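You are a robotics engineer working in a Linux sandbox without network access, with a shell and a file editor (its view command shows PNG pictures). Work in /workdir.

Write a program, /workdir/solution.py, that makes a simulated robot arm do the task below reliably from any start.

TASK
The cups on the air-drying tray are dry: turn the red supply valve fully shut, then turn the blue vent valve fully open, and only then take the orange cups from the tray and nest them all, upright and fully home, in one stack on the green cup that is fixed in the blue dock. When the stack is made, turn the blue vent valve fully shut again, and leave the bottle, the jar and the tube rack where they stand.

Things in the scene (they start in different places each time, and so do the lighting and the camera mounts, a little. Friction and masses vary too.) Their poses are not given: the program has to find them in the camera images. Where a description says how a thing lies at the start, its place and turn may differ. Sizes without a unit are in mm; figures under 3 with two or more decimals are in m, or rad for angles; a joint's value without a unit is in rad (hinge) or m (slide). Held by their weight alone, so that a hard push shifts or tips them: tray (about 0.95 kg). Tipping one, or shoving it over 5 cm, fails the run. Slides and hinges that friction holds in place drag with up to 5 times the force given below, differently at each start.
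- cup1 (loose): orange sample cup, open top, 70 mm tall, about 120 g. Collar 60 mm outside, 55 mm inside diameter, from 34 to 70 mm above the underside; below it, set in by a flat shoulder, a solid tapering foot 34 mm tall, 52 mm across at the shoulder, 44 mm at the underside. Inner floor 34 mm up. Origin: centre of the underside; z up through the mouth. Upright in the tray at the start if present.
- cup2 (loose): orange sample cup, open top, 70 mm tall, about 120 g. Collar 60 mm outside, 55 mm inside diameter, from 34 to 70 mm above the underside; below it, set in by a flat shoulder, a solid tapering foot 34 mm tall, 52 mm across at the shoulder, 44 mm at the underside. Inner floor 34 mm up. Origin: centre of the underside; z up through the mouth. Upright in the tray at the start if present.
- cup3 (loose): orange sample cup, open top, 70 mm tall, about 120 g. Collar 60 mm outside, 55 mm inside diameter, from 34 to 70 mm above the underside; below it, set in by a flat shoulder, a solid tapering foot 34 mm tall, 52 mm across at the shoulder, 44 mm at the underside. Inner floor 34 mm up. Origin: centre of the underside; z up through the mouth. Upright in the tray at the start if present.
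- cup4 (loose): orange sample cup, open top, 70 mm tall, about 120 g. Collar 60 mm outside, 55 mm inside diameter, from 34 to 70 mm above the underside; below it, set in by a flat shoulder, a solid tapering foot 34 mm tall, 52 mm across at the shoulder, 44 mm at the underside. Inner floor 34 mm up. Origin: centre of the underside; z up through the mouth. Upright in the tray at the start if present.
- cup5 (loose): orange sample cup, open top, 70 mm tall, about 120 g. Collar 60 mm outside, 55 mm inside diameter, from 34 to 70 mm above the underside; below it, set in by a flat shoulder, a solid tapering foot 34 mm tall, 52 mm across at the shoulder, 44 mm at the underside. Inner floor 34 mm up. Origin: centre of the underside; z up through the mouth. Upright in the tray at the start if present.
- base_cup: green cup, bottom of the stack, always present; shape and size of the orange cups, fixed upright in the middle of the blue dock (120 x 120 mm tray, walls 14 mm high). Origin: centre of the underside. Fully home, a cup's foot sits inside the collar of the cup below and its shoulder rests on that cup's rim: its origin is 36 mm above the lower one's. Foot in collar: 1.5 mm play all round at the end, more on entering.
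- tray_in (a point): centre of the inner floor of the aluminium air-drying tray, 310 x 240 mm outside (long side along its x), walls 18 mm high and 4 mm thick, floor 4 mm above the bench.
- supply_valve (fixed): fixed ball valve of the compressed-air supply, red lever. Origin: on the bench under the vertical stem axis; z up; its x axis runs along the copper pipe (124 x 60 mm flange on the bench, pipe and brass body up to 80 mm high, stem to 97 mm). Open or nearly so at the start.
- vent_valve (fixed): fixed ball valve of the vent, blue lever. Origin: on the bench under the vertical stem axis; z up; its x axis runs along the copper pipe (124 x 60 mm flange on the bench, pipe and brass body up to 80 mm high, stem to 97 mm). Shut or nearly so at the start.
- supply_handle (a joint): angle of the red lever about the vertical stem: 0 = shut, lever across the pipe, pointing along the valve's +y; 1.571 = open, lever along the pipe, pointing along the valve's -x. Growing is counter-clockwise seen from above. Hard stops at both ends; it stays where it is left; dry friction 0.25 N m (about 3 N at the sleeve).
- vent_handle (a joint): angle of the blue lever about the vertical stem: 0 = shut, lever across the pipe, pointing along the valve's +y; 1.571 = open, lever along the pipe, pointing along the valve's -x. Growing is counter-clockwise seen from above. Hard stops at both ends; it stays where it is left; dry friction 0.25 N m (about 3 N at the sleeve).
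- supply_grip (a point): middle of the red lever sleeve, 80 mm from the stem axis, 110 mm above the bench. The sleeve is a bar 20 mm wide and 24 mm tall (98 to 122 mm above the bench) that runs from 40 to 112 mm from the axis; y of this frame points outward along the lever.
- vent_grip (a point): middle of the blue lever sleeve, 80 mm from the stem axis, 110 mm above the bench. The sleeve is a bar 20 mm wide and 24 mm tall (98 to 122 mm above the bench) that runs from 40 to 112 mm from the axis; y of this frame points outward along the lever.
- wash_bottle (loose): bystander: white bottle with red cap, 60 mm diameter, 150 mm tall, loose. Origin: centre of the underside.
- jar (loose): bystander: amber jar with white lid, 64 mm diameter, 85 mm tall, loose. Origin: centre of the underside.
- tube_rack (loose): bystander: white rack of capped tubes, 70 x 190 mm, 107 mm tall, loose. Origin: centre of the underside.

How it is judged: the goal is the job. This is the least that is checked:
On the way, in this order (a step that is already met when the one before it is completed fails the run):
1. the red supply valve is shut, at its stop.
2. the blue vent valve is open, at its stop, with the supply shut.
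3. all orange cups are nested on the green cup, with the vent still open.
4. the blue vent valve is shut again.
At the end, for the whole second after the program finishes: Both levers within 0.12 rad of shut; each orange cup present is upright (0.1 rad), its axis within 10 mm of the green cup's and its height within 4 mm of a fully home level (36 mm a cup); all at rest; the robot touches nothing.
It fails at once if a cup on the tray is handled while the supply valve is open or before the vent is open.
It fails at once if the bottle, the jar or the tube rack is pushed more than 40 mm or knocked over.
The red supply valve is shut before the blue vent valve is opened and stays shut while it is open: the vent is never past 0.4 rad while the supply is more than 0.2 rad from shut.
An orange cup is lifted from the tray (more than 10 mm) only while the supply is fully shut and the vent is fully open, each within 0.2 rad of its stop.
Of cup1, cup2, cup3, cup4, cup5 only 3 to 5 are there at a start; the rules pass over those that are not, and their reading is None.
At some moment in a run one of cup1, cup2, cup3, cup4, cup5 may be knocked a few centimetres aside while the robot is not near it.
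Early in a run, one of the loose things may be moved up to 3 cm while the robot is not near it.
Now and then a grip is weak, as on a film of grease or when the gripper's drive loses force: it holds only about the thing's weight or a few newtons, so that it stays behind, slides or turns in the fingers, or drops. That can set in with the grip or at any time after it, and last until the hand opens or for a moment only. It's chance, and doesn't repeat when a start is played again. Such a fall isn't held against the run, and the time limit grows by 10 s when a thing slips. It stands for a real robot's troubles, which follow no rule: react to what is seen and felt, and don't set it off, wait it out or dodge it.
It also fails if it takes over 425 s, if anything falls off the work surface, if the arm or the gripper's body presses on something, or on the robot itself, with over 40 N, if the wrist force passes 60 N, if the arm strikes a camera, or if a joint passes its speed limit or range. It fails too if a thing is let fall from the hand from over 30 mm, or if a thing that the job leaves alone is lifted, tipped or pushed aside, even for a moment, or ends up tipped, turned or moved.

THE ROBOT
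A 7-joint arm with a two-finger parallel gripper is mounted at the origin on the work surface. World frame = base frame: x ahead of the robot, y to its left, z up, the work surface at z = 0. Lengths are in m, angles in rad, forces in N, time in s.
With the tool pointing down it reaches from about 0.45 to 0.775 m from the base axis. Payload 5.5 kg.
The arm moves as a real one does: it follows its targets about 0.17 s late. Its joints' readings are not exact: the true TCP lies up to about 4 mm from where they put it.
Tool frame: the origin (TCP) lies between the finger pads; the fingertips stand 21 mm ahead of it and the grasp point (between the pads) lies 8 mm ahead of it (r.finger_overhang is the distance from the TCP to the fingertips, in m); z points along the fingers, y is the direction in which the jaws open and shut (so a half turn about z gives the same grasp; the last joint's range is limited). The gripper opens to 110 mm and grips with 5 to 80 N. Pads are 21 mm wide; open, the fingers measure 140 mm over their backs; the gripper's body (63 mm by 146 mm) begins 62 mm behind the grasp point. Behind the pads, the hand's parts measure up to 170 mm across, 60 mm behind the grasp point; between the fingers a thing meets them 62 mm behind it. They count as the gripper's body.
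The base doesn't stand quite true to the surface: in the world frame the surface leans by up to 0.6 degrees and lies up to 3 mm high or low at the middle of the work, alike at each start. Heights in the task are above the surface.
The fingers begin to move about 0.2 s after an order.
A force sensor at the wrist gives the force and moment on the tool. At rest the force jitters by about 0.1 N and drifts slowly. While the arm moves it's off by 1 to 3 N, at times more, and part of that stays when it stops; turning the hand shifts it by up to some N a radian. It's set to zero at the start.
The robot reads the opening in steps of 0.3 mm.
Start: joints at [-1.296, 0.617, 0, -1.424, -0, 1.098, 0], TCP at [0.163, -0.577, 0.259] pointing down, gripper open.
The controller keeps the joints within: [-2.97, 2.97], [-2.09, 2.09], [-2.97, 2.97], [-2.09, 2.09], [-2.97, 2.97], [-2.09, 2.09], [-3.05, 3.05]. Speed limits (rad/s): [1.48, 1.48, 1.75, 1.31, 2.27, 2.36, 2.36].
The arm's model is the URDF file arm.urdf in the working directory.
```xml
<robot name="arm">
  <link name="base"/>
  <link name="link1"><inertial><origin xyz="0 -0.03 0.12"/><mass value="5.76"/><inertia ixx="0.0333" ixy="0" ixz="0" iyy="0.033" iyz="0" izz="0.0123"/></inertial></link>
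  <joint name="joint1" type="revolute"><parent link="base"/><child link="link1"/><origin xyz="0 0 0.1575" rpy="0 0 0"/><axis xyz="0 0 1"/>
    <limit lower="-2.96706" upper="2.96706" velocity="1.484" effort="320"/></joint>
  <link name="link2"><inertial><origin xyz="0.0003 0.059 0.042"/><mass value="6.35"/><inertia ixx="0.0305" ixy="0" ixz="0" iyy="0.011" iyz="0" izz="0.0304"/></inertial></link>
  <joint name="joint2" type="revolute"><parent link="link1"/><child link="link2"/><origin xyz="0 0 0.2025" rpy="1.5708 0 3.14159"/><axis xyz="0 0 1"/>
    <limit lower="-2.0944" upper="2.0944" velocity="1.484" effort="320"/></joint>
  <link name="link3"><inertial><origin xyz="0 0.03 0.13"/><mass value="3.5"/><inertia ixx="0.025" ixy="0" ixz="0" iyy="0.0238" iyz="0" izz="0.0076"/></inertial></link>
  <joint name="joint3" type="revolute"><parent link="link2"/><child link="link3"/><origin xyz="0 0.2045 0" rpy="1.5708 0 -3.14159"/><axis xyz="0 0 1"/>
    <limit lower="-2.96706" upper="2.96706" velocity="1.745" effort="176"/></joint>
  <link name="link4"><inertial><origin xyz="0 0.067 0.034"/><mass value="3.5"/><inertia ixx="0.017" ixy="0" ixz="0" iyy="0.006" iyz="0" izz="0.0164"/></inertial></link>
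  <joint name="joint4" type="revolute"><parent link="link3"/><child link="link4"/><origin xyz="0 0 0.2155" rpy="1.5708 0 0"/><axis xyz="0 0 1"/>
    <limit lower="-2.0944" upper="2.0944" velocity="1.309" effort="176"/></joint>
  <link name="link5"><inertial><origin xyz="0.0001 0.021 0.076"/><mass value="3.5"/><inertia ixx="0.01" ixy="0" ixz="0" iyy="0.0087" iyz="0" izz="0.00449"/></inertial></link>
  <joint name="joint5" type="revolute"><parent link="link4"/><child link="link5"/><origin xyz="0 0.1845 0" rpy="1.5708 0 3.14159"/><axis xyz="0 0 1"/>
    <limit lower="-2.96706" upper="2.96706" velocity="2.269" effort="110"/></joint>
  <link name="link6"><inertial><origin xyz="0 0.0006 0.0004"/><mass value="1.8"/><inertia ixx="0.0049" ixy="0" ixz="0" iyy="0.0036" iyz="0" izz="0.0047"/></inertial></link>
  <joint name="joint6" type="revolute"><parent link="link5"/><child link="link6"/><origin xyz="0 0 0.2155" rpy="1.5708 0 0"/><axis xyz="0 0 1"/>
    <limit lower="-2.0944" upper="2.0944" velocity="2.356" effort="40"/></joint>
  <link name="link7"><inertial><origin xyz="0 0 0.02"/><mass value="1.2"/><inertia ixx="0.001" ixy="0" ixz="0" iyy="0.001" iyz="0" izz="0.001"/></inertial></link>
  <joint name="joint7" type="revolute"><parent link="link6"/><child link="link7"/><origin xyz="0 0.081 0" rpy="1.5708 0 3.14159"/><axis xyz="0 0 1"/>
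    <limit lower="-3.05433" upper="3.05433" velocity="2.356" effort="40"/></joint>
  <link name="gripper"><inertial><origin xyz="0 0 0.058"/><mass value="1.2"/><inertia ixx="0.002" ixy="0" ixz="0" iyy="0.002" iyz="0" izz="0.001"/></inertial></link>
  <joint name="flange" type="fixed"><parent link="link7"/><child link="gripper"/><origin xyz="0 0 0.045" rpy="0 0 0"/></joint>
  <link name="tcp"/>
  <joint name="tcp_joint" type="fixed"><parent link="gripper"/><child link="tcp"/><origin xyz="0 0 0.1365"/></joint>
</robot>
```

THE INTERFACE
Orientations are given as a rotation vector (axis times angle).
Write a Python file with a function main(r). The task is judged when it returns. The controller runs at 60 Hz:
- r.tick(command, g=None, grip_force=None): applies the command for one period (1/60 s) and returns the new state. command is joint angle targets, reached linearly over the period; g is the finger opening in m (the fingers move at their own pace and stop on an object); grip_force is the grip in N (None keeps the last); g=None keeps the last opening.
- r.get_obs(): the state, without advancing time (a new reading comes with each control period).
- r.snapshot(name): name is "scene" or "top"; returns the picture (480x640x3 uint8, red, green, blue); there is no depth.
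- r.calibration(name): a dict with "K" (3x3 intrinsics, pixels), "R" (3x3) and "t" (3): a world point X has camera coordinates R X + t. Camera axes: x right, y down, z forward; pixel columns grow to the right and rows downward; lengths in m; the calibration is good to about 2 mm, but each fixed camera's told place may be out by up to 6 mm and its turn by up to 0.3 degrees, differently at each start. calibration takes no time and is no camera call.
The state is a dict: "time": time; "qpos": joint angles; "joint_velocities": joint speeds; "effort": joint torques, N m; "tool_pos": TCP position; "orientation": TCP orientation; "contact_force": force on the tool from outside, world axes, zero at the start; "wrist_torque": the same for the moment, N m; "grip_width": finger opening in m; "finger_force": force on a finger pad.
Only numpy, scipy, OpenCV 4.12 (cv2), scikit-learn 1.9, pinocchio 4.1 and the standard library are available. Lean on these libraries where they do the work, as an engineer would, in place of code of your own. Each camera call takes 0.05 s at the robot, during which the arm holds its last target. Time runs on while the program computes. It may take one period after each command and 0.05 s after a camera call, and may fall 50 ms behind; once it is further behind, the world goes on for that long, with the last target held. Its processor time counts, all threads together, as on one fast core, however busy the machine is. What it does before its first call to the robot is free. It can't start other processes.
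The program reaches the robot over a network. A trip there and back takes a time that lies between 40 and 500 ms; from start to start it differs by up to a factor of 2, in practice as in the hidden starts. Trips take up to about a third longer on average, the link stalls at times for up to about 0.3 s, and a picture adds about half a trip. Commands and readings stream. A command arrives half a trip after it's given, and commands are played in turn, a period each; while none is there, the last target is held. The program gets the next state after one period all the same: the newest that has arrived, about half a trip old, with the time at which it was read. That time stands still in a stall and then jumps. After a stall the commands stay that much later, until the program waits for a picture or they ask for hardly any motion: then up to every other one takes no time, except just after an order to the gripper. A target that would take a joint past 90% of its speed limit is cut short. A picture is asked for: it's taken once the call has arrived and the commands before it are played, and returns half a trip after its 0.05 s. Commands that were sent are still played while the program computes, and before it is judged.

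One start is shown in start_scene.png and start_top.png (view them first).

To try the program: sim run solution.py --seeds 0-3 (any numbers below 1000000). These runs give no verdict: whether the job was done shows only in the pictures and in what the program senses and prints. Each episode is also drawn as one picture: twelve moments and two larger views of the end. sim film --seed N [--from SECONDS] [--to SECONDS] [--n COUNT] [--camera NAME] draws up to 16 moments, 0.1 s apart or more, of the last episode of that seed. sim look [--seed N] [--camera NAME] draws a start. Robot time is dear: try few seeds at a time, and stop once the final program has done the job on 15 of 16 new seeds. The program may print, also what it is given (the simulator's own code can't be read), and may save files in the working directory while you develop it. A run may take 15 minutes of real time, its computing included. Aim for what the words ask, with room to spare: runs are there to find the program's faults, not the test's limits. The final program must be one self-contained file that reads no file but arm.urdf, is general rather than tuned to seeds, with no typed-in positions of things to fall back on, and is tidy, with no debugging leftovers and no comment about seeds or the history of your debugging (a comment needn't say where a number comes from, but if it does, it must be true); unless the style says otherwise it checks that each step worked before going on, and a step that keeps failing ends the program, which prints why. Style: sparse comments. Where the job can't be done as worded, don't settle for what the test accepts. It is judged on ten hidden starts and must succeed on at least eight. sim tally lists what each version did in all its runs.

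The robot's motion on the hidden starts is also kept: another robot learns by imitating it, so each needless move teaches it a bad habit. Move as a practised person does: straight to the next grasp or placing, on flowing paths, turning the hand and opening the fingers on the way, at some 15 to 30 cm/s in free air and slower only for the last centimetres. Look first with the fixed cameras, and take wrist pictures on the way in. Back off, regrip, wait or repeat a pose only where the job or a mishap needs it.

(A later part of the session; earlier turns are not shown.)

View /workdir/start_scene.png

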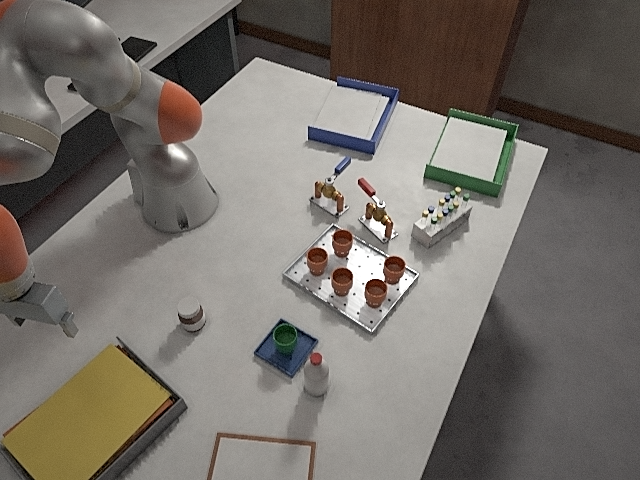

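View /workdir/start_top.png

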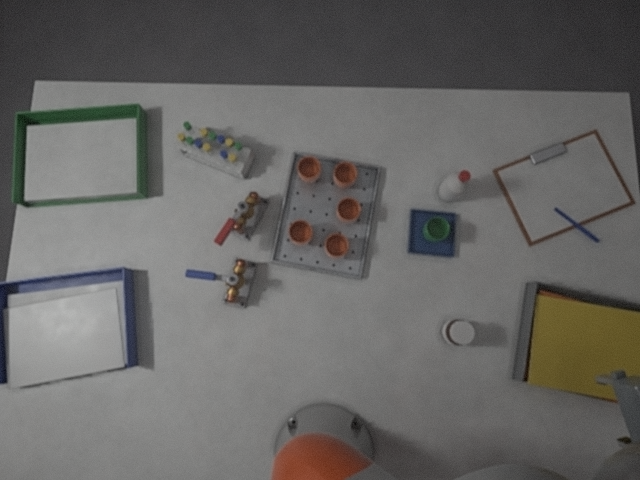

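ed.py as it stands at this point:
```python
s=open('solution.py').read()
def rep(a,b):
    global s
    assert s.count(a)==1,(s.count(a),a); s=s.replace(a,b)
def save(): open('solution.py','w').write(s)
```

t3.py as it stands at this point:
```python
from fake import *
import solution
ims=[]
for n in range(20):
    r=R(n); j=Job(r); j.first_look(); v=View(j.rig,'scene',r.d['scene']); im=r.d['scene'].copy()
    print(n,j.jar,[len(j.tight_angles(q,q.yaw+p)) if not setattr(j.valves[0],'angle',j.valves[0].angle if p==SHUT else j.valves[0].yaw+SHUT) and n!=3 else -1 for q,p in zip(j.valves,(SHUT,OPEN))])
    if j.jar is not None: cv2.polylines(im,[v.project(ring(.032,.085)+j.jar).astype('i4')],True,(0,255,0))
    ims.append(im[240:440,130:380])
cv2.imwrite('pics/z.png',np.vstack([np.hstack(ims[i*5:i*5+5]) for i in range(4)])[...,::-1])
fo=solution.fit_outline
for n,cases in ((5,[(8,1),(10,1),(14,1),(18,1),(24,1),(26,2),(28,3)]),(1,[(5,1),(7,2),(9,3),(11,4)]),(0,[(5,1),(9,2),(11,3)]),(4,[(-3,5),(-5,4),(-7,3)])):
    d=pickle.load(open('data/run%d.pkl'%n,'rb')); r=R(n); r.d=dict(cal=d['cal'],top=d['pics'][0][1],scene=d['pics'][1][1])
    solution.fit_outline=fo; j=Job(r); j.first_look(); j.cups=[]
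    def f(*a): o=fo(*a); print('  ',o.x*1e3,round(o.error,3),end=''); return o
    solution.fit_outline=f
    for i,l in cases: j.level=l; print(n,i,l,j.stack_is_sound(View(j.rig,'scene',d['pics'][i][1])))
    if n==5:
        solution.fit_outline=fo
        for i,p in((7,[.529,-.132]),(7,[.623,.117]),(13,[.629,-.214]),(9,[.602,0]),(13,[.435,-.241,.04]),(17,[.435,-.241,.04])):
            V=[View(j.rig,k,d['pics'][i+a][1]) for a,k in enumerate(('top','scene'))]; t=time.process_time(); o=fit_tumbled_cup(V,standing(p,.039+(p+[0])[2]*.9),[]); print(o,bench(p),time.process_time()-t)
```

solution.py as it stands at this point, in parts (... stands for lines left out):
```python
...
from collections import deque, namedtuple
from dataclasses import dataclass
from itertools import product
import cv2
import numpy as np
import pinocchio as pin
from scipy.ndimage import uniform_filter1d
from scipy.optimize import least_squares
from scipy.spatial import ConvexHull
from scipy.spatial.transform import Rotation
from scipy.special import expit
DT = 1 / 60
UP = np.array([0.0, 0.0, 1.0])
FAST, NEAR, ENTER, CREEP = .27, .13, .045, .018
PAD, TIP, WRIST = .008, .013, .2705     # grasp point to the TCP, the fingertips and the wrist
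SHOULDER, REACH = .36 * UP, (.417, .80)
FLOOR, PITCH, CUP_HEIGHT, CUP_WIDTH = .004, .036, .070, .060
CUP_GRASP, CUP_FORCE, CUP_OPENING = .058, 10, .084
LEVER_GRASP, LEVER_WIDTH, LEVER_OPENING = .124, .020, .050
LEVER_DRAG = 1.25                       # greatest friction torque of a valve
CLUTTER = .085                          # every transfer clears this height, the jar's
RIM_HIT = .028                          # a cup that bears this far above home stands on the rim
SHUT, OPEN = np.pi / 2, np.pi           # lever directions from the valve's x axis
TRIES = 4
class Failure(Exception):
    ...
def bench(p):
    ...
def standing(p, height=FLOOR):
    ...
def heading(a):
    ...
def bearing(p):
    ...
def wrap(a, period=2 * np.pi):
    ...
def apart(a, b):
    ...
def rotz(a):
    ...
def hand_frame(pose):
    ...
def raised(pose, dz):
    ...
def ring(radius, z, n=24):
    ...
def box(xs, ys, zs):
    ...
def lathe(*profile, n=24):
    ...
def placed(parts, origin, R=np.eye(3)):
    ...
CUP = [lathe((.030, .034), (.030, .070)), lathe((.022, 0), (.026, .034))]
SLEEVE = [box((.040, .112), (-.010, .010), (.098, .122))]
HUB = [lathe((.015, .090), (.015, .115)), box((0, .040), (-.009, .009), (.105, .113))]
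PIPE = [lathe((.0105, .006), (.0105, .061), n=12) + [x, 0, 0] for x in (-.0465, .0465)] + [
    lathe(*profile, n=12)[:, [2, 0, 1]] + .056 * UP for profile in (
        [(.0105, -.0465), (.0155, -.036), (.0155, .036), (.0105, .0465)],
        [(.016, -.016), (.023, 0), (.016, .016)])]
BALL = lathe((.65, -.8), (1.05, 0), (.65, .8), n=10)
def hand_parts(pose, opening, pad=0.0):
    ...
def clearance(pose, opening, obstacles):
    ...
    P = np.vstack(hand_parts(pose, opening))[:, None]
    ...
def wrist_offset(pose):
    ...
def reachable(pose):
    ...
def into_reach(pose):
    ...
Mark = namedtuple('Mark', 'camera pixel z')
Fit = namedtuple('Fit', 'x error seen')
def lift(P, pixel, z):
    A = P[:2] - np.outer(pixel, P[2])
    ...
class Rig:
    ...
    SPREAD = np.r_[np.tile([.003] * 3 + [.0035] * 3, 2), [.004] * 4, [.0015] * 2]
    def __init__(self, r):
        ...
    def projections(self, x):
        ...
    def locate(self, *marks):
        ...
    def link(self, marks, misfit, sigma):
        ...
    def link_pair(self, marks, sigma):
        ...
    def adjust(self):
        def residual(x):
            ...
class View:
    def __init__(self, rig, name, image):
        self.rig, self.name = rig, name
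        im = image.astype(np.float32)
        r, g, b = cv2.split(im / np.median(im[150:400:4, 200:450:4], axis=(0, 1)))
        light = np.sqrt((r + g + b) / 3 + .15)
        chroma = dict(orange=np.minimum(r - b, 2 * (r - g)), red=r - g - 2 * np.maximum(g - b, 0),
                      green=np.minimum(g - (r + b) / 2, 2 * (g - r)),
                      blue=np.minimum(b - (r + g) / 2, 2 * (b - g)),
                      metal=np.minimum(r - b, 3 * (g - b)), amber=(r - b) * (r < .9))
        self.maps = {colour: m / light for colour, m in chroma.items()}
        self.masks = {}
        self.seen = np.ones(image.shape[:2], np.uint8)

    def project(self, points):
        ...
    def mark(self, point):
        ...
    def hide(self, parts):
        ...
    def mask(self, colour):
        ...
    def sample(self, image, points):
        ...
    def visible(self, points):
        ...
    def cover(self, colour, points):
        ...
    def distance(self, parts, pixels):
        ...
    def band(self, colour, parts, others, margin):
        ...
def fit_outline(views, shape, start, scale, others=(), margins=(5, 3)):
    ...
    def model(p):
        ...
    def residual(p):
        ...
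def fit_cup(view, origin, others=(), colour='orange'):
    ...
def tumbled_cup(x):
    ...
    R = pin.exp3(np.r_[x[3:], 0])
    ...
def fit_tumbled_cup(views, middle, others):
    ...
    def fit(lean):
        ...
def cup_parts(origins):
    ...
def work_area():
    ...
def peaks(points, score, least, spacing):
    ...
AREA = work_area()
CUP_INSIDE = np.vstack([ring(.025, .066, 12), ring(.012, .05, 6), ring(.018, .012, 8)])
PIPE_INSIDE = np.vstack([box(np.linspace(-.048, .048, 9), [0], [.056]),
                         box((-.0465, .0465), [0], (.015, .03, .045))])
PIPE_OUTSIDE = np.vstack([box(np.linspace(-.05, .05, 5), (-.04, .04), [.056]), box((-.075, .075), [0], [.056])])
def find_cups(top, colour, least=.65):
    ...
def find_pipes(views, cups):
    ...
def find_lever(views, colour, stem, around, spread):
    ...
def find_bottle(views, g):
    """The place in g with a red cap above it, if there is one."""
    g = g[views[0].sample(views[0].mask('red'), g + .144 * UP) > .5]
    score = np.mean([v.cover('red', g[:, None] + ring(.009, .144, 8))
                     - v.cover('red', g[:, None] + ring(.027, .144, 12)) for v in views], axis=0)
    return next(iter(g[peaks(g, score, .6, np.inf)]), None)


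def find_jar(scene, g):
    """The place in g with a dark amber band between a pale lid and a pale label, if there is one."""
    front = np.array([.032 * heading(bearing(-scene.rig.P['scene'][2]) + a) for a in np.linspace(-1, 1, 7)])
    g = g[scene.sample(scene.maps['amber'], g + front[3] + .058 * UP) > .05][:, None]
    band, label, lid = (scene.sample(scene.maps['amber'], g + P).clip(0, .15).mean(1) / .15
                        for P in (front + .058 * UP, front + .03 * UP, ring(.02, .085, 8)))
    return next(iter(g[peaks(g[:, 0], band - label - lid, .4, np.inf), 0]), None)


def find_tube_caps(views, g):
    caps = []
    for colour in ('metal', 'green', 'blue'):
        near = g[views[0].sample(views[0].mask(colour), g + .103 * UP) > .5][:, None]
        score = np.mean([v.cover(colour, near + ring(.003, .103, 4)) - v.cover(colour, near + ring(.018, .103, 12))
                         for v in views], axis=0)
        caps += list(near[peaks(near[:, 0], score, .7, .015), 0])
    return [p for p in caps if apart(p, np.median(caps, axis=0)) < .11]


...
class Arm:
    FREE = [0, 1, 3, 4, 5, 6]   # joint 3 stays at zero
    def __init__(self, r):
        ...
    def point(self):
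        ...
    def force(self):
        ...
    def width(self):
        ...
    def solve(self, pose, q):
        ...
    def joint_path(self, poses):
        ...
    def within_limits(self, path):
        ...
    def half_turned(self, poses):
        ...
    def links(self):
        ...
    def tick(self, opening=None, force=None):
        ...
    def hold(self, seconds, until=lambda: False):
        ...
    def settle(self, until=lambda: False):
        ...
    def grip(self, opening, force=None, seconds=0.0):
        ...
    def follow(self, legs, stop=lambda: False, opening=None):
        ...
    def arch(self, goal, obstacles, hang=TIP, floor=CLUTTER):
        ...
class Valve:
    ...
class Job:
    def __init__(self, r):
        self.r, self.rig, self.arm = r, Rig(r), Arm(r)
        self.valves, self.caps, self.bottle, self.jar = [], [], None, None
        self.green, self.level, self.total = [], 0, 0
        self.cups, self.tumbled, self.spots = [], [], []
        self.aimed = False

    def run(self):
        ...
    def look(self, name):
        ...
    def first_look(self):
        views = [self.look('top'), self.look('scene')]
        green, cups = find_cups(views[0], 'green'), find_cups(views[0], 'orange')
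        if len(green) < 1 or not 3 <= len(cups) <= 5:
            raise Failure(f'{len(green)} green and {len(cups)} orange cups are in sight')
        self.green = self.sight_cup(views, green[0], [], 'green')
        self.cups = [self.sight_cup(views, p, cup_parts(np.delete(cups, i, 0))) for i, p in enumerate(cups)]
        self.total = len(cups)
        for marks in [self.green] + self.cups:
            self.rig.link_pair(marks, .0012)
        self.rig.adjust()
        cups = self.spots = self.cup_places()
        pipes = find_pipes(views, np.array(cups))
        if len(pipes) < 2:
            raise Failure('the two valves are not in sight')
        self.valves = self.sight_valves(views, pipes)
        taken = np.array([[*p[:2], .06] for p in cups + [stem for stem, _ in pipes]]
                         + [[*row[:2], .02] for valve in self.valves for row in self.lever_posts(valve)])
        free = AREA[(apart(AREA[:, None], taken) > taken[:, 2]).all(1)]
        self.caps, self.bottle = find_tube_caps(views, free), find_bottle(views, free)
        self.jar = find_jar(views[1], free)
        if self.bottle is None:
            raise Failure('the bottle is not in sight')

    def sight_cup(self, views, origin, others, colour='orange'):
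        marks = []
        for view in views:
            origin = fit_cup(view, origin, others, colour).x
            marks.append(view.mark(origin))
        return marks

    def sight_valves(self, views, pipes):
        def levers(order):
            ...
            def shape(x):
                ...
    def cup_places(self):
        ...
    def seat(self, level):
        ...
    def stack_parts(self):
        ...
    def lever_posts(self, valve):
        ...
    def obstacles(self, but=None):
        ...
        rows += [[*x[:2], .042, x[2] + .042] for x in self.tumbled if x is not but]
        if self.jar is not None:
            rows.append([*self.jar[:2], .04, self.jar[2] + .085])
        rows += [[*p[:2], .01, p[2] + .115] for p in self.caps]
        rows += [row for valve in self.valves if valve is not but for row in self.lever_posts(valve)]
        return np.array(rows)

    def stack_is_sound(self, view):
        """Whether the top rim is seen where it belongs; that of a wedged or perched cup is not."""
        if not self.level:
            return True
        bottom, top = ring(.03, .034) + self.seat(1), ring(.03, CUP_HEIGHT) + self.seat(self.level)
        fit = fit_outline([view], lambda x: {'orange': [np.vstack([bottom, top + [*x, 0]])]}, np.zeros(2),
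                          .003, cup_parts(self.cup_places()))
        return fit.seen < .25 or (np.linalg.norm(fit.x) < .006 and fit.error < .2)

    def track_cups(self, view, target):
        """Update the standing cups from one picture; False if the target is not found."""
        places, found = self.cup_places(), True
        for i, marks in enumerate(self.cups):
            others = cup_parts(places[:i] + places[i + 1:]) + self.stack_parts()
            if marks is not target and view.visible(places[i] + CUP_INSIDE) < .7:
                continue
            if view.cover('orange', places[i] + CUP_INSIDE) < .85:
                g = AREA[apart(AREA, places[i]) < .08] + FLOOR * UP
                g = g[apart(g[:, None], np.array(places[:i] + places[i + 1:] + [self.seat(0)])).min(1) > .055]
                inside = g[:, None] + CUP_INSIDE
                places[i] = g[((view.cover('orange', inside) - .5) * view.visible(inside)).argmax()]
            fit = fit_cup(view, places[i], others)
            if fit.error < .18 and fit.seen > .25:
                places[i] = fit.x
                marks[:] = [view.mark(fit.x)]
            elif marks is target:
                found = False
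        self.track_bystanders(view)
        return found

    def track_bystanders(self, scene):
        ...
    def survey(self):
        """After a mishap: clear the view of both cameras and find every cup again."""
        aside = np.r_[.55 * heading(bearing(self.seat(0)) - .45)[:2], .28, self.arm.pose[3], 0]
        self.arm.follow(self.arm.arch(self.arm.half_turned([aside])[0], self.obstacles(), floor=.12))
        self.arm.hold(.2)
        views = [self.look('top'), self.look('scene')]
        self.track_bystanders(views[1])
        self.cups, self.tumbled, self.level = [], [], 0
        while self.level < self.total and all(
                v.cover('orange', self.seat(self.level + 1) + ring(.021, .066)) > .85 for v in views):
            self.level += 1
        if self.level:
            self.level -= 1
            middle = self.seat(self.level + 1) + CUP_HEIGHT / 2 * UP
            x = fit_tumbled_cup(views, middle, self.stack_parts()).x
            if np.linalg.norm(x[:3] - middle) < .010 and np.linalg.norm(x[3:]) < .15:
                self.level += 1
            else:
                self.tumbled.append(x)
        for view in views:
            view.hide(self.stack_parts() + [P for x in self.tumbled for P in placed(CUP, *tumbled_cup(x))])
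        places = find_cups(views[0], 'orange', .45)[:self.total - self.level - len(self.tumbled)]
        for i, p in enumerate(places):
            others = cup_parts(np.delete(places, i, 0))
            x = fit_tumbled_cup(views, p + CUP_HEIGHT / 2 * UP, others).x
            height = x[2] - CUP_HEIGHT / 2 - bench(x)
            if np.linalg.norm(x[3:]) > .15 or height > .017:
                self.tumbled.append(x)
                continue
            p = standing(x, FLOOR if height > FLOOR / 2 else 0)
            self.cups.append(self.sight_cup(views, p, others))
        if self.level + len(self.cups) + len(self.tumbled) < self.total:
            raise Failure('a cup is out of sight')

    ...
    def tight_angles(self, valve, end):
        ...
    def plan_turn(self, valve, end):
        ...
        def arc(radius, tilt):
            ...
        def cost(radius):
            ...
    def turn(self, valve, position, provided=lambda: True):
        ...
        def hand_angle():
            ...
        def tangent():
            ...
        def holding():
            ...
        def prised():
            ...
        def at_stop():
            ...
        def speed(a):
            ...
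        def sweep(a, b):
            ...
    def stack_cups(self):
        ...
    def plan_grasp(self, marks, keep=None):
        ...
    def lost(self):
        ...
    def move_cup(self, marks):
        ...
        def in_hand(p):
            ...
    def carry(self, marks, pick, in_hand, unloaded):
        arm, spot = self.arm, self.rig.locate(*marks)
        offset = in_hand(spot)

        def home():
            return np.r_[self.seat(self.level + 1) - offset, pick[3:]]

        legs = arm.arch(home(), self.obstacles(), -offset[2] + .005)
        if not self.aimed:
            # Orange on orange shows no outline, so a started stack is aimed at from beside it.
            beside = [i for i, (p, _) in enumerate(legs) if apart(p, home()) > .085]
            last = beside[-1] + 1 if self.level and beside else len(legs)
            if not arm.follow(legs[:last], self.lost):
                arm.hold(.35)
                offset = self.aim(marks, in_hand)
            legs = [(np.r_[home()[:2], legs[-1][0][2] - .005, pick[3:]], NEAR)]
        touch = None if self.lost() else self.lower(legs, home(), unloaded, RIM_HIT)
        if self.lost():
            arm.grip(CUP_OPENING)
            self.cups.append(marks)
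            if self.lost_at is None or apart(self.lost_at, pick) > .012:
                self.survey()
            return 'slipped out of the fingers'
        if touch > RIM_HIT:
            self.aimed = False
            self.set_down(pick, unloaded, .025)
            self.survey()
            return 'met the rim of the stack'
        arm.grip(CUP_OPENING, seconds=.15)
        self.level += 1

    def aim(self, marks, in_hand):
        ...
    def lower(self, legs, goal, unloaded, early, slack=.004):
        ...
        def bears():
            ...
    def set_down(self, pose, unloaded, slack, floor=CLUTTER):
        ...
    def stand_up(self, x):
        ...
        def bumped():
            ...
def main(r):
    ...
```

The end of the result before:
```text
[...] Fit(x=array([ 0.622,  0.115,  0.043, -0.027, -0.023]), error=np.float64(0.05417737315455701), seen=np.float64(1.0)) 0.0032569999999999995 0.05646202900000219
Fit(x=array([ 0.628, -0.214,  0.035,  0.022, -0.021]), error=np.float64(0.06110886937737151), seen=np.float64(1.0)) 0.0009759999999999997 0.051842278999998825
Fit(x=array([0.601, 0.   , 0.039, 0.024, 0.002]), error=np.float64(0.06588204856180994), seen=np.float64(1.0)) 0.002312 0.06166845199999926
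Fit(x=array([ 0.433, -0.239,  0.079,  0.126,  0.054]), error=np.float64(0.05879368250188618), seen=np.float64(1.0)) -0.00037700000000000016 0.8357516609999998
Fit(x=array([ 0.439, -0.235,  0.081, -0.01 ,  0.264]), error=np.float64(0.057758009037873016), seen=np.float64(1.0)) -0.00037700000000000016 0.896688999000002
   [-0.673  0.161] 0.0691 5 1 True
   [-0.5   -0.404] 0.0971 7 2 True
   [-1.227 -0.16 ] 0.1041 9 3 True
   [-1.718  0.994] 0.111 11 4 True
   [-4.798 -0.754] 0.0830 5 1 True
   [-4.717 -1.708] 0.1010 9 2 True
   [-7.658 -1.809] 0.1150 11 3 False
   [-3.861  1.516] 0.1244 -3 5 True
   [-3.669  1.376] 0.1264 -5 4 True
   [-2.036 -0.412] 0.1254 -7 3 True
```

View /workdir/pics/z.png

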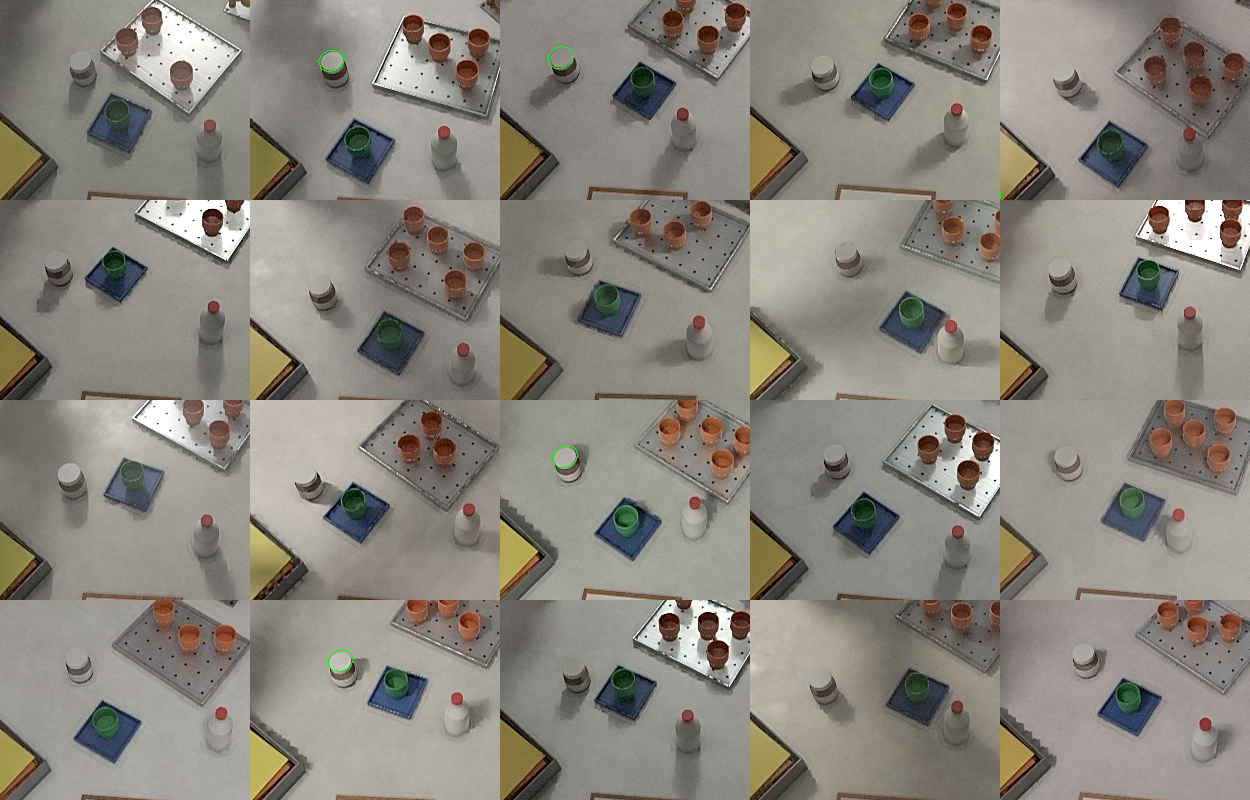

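```bash
cd /workdir; python3 - <<'E'
from ed import *
a=s.index("    def stack_is_sound"); b=s.index("    def track_cups")
rep(s[a:b],'''    def stack_is_sound(self, *views):
        """Whether the top rim is seen where it belongs; that of a wedged or perched cup is not."""
        if self.level in (0, self.surveyed):
            return True
        bottom, top = ring(.03, .034) + self.seat(1), ring(.03, CUP_HEIGHT) + self.seat(self.level)
        scale = np.array([.003, .003, .003 if len(views) > 1 else 0])
        fit = fit_outline(views, lambda x: {'orange': [np.vstack([bottom, top + x])]}, np.zeros(3), scale,
                          cup_parts(self.cup_places()))
        return fit.seen < .25 or (np.linalg.norm(fit.x) < .007 + .0008 * self.level and fit.error < .2)

''')
a=s.index("        if self.level:\n            self.level -= 1"); b=s.index("        for view in views:\n            view.hide(self.stack_parts()")
rep(s[a:b],'''        if not self.stack_is_sound(*views):
            middle = self.seat(self.level) + CUP_HEIGHT / 2 * UP
            self.level -= 1
            self.tumbled.append(fit_tumbled_cup(views, middle, self.stack_parts()).x)
        self.surveyed = self.level
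''')
rep("self.cups, self.tumbled, self.level = [], [], 0\n","self.cups, self.tumbled, self.level, self.surveyed = [], [], 0, 0\n")
rep("self.green, self.level, self.total = [], 0, 0","self.green, self.level, self.surveyed, self.total = [], 0, 0, 0")
rep("        self.aimed = False\n\n    def run","        self.aimed, self.lost_at = False, None\n\n    def run")
a=s.index("def find_jar"); b=s.index("def find_tube_caps")
rep(s[a:b],'''def find_jar(scene, g):
    """The place in g with a dull amber band between a white lid and a white label, if there is one."""
    front = np.array([.032 * heading(bearing(-scene.rig.P['scene'][2]) + a) for a in np.linspace(-1.1, 1.1, 9)])
    g = g[scene.sample(scene.maps['orange'], g + front[4] + .058 * UP) > .02][:, None]
    band, label, lid = (g + P for P in (front + .058 * UP, front + .03 * UP, ring(.02, .085, 9)))
    amber = [scene.sample(scene.maps['orange'], P) for P in (band, label, lid)]
    light = [scene.sample(scene.maps['light'], P).mean(1) for P in (band, label, lid)]
    score = (np.mean((amber[0] > .04) & (amber[0] < .4), 1) - np.mean(np.abs(amber[1]) > .04, 1)
             - np.mean(np.abs(amber[2]) > .04, 1) + 2 * (np.minimum(*light[1:]) - light[0]))
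    return next(iter(g[peaks(g[:, 0], score, .5, np.inf), 0]), None)


''')
rep(", amber=(r - b) * (r < .9))",")")
rep("for colour, m in chroma.items()}","for colour, m in chroma.items()} | {'light': light}")
rep("self.jar = find_jar(views[1], free)","self.jar = find_jar(views[1], free[apart(free, self.seat(0)) < .3])")
save()
E
python3 - <<'E'
s=open('t3.py').read()
s=s.replace("print(n,i,l,j.stack_is_sound(View(j.rig,'scene',d['pics'][i][1])))","print(n,i,l,j.stack_is_sound(View(j.rig,'scene',d['pics'][i][1])),j.stack_is_sound(View(j.rig,'scene',d['pics'][i][1]),View(j.rig,'top',d['pics'][i-1][1])) if d['pics'][i-1][0]=='top' else '')").replace("if n==5:","if 0:")
open('t3.py','w').write(s)
E
OMP_NUM_THREADS=1 python3 t3.py
```

View /workdir/pics/z.png

```text
0 [ 0.342 -0.286 -0.001] [0, 0]
1 [ 0.358 -0.278 -0.001] [0, 0]
2 [ 0.318 -0.31  -0.002] [0, 0]
3 [ 0.354 -0.326 -0.001] [-1, -1]
4 [ 0.698 -0.462 -0.   ] [0, 0]
5 [ 0.298 -0.314 -0.002] [0, 0]
6 [ 0.366 -0.35  -0.002] [0, 0]
7 [ 0.318 -0.266 -0.001] [0, 0]
8 [ 0.37  -0.25  -0.001] [0, 0]
9 [ 0.334 -0.302 -0.001] [0, 0]
10 [ 0.37  -0.322 -0.001] [0, 0]
11 [ 0.306 -0.35  -0.002] [0, 0]
12 [ 0.322 -0.298 -0.001] [0, 0]
13 [ 0.346 -0.266 -0.001] [0, 0]
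14 [ 0.334 -0.286 -0.001] [0, 0]
15 [ 0.35  -0.27  -0.001] [0, 0]
16 [ 0.386 -0.266 -0.001] [0, 0]
17 [ 0.342 -0.314 -0.001] [0, 0]
18 [ 0.586 -0.51  -0.001] [0, 0]
19 [ 0.342 -0.25  -0.001] [0, 0]
   [-0.977  0.887  0.   ] 0.082   [-1.272 -0.025  0.767] 0.0775 8 1 True True
   [-1.074  0.898  0.   ] 0.08   [-1.348 -0.077  0.782] 0.0765 10 1 True True
   [-0.569 -1.994  0.   ] 0.082   [-0.961 -2.738  1.315] 0.0695 14 1 True True
   [12.155  6.508  0.   ] 0.15   [11.829  6.157  1.787] 0.1365 18 1 False False
   [-0.671  1.757  0.   ] 0.0765 24 1 True 
   [-1.529  1.791  0.   ] 0.0875 26 2 True 
   [-1.547  2.493  0.   ] 0.0795 28 3 True 
   [-0.673  0.161  0.   ] 0.0691 5 1 True 
   [-0.5   -0.404  0.   ] 0.0971 7 2 True 
   [-1.227 -0.16   0.   ] 0.1041 9 3 True 
   [-1.718  0.994  0.   ] 0.1091 11 4 True 
   [-4.798 -0.754  0.   ] 0.0830 5 1 True 
   [-4.717 -1.708  0.   ] 0.1010 9 2 True 
   [-7.658 -1.809  0.   ] 0.1150 11 3 True 
   [-3.861  1.516  0.   ] 0.1244 -3 5 True 
   [-3.669  1.376  0.   ] 0.1264 -5 4 True 
   [-2.036 -0.412  0.   ] 0.1254 -7 3 True
```

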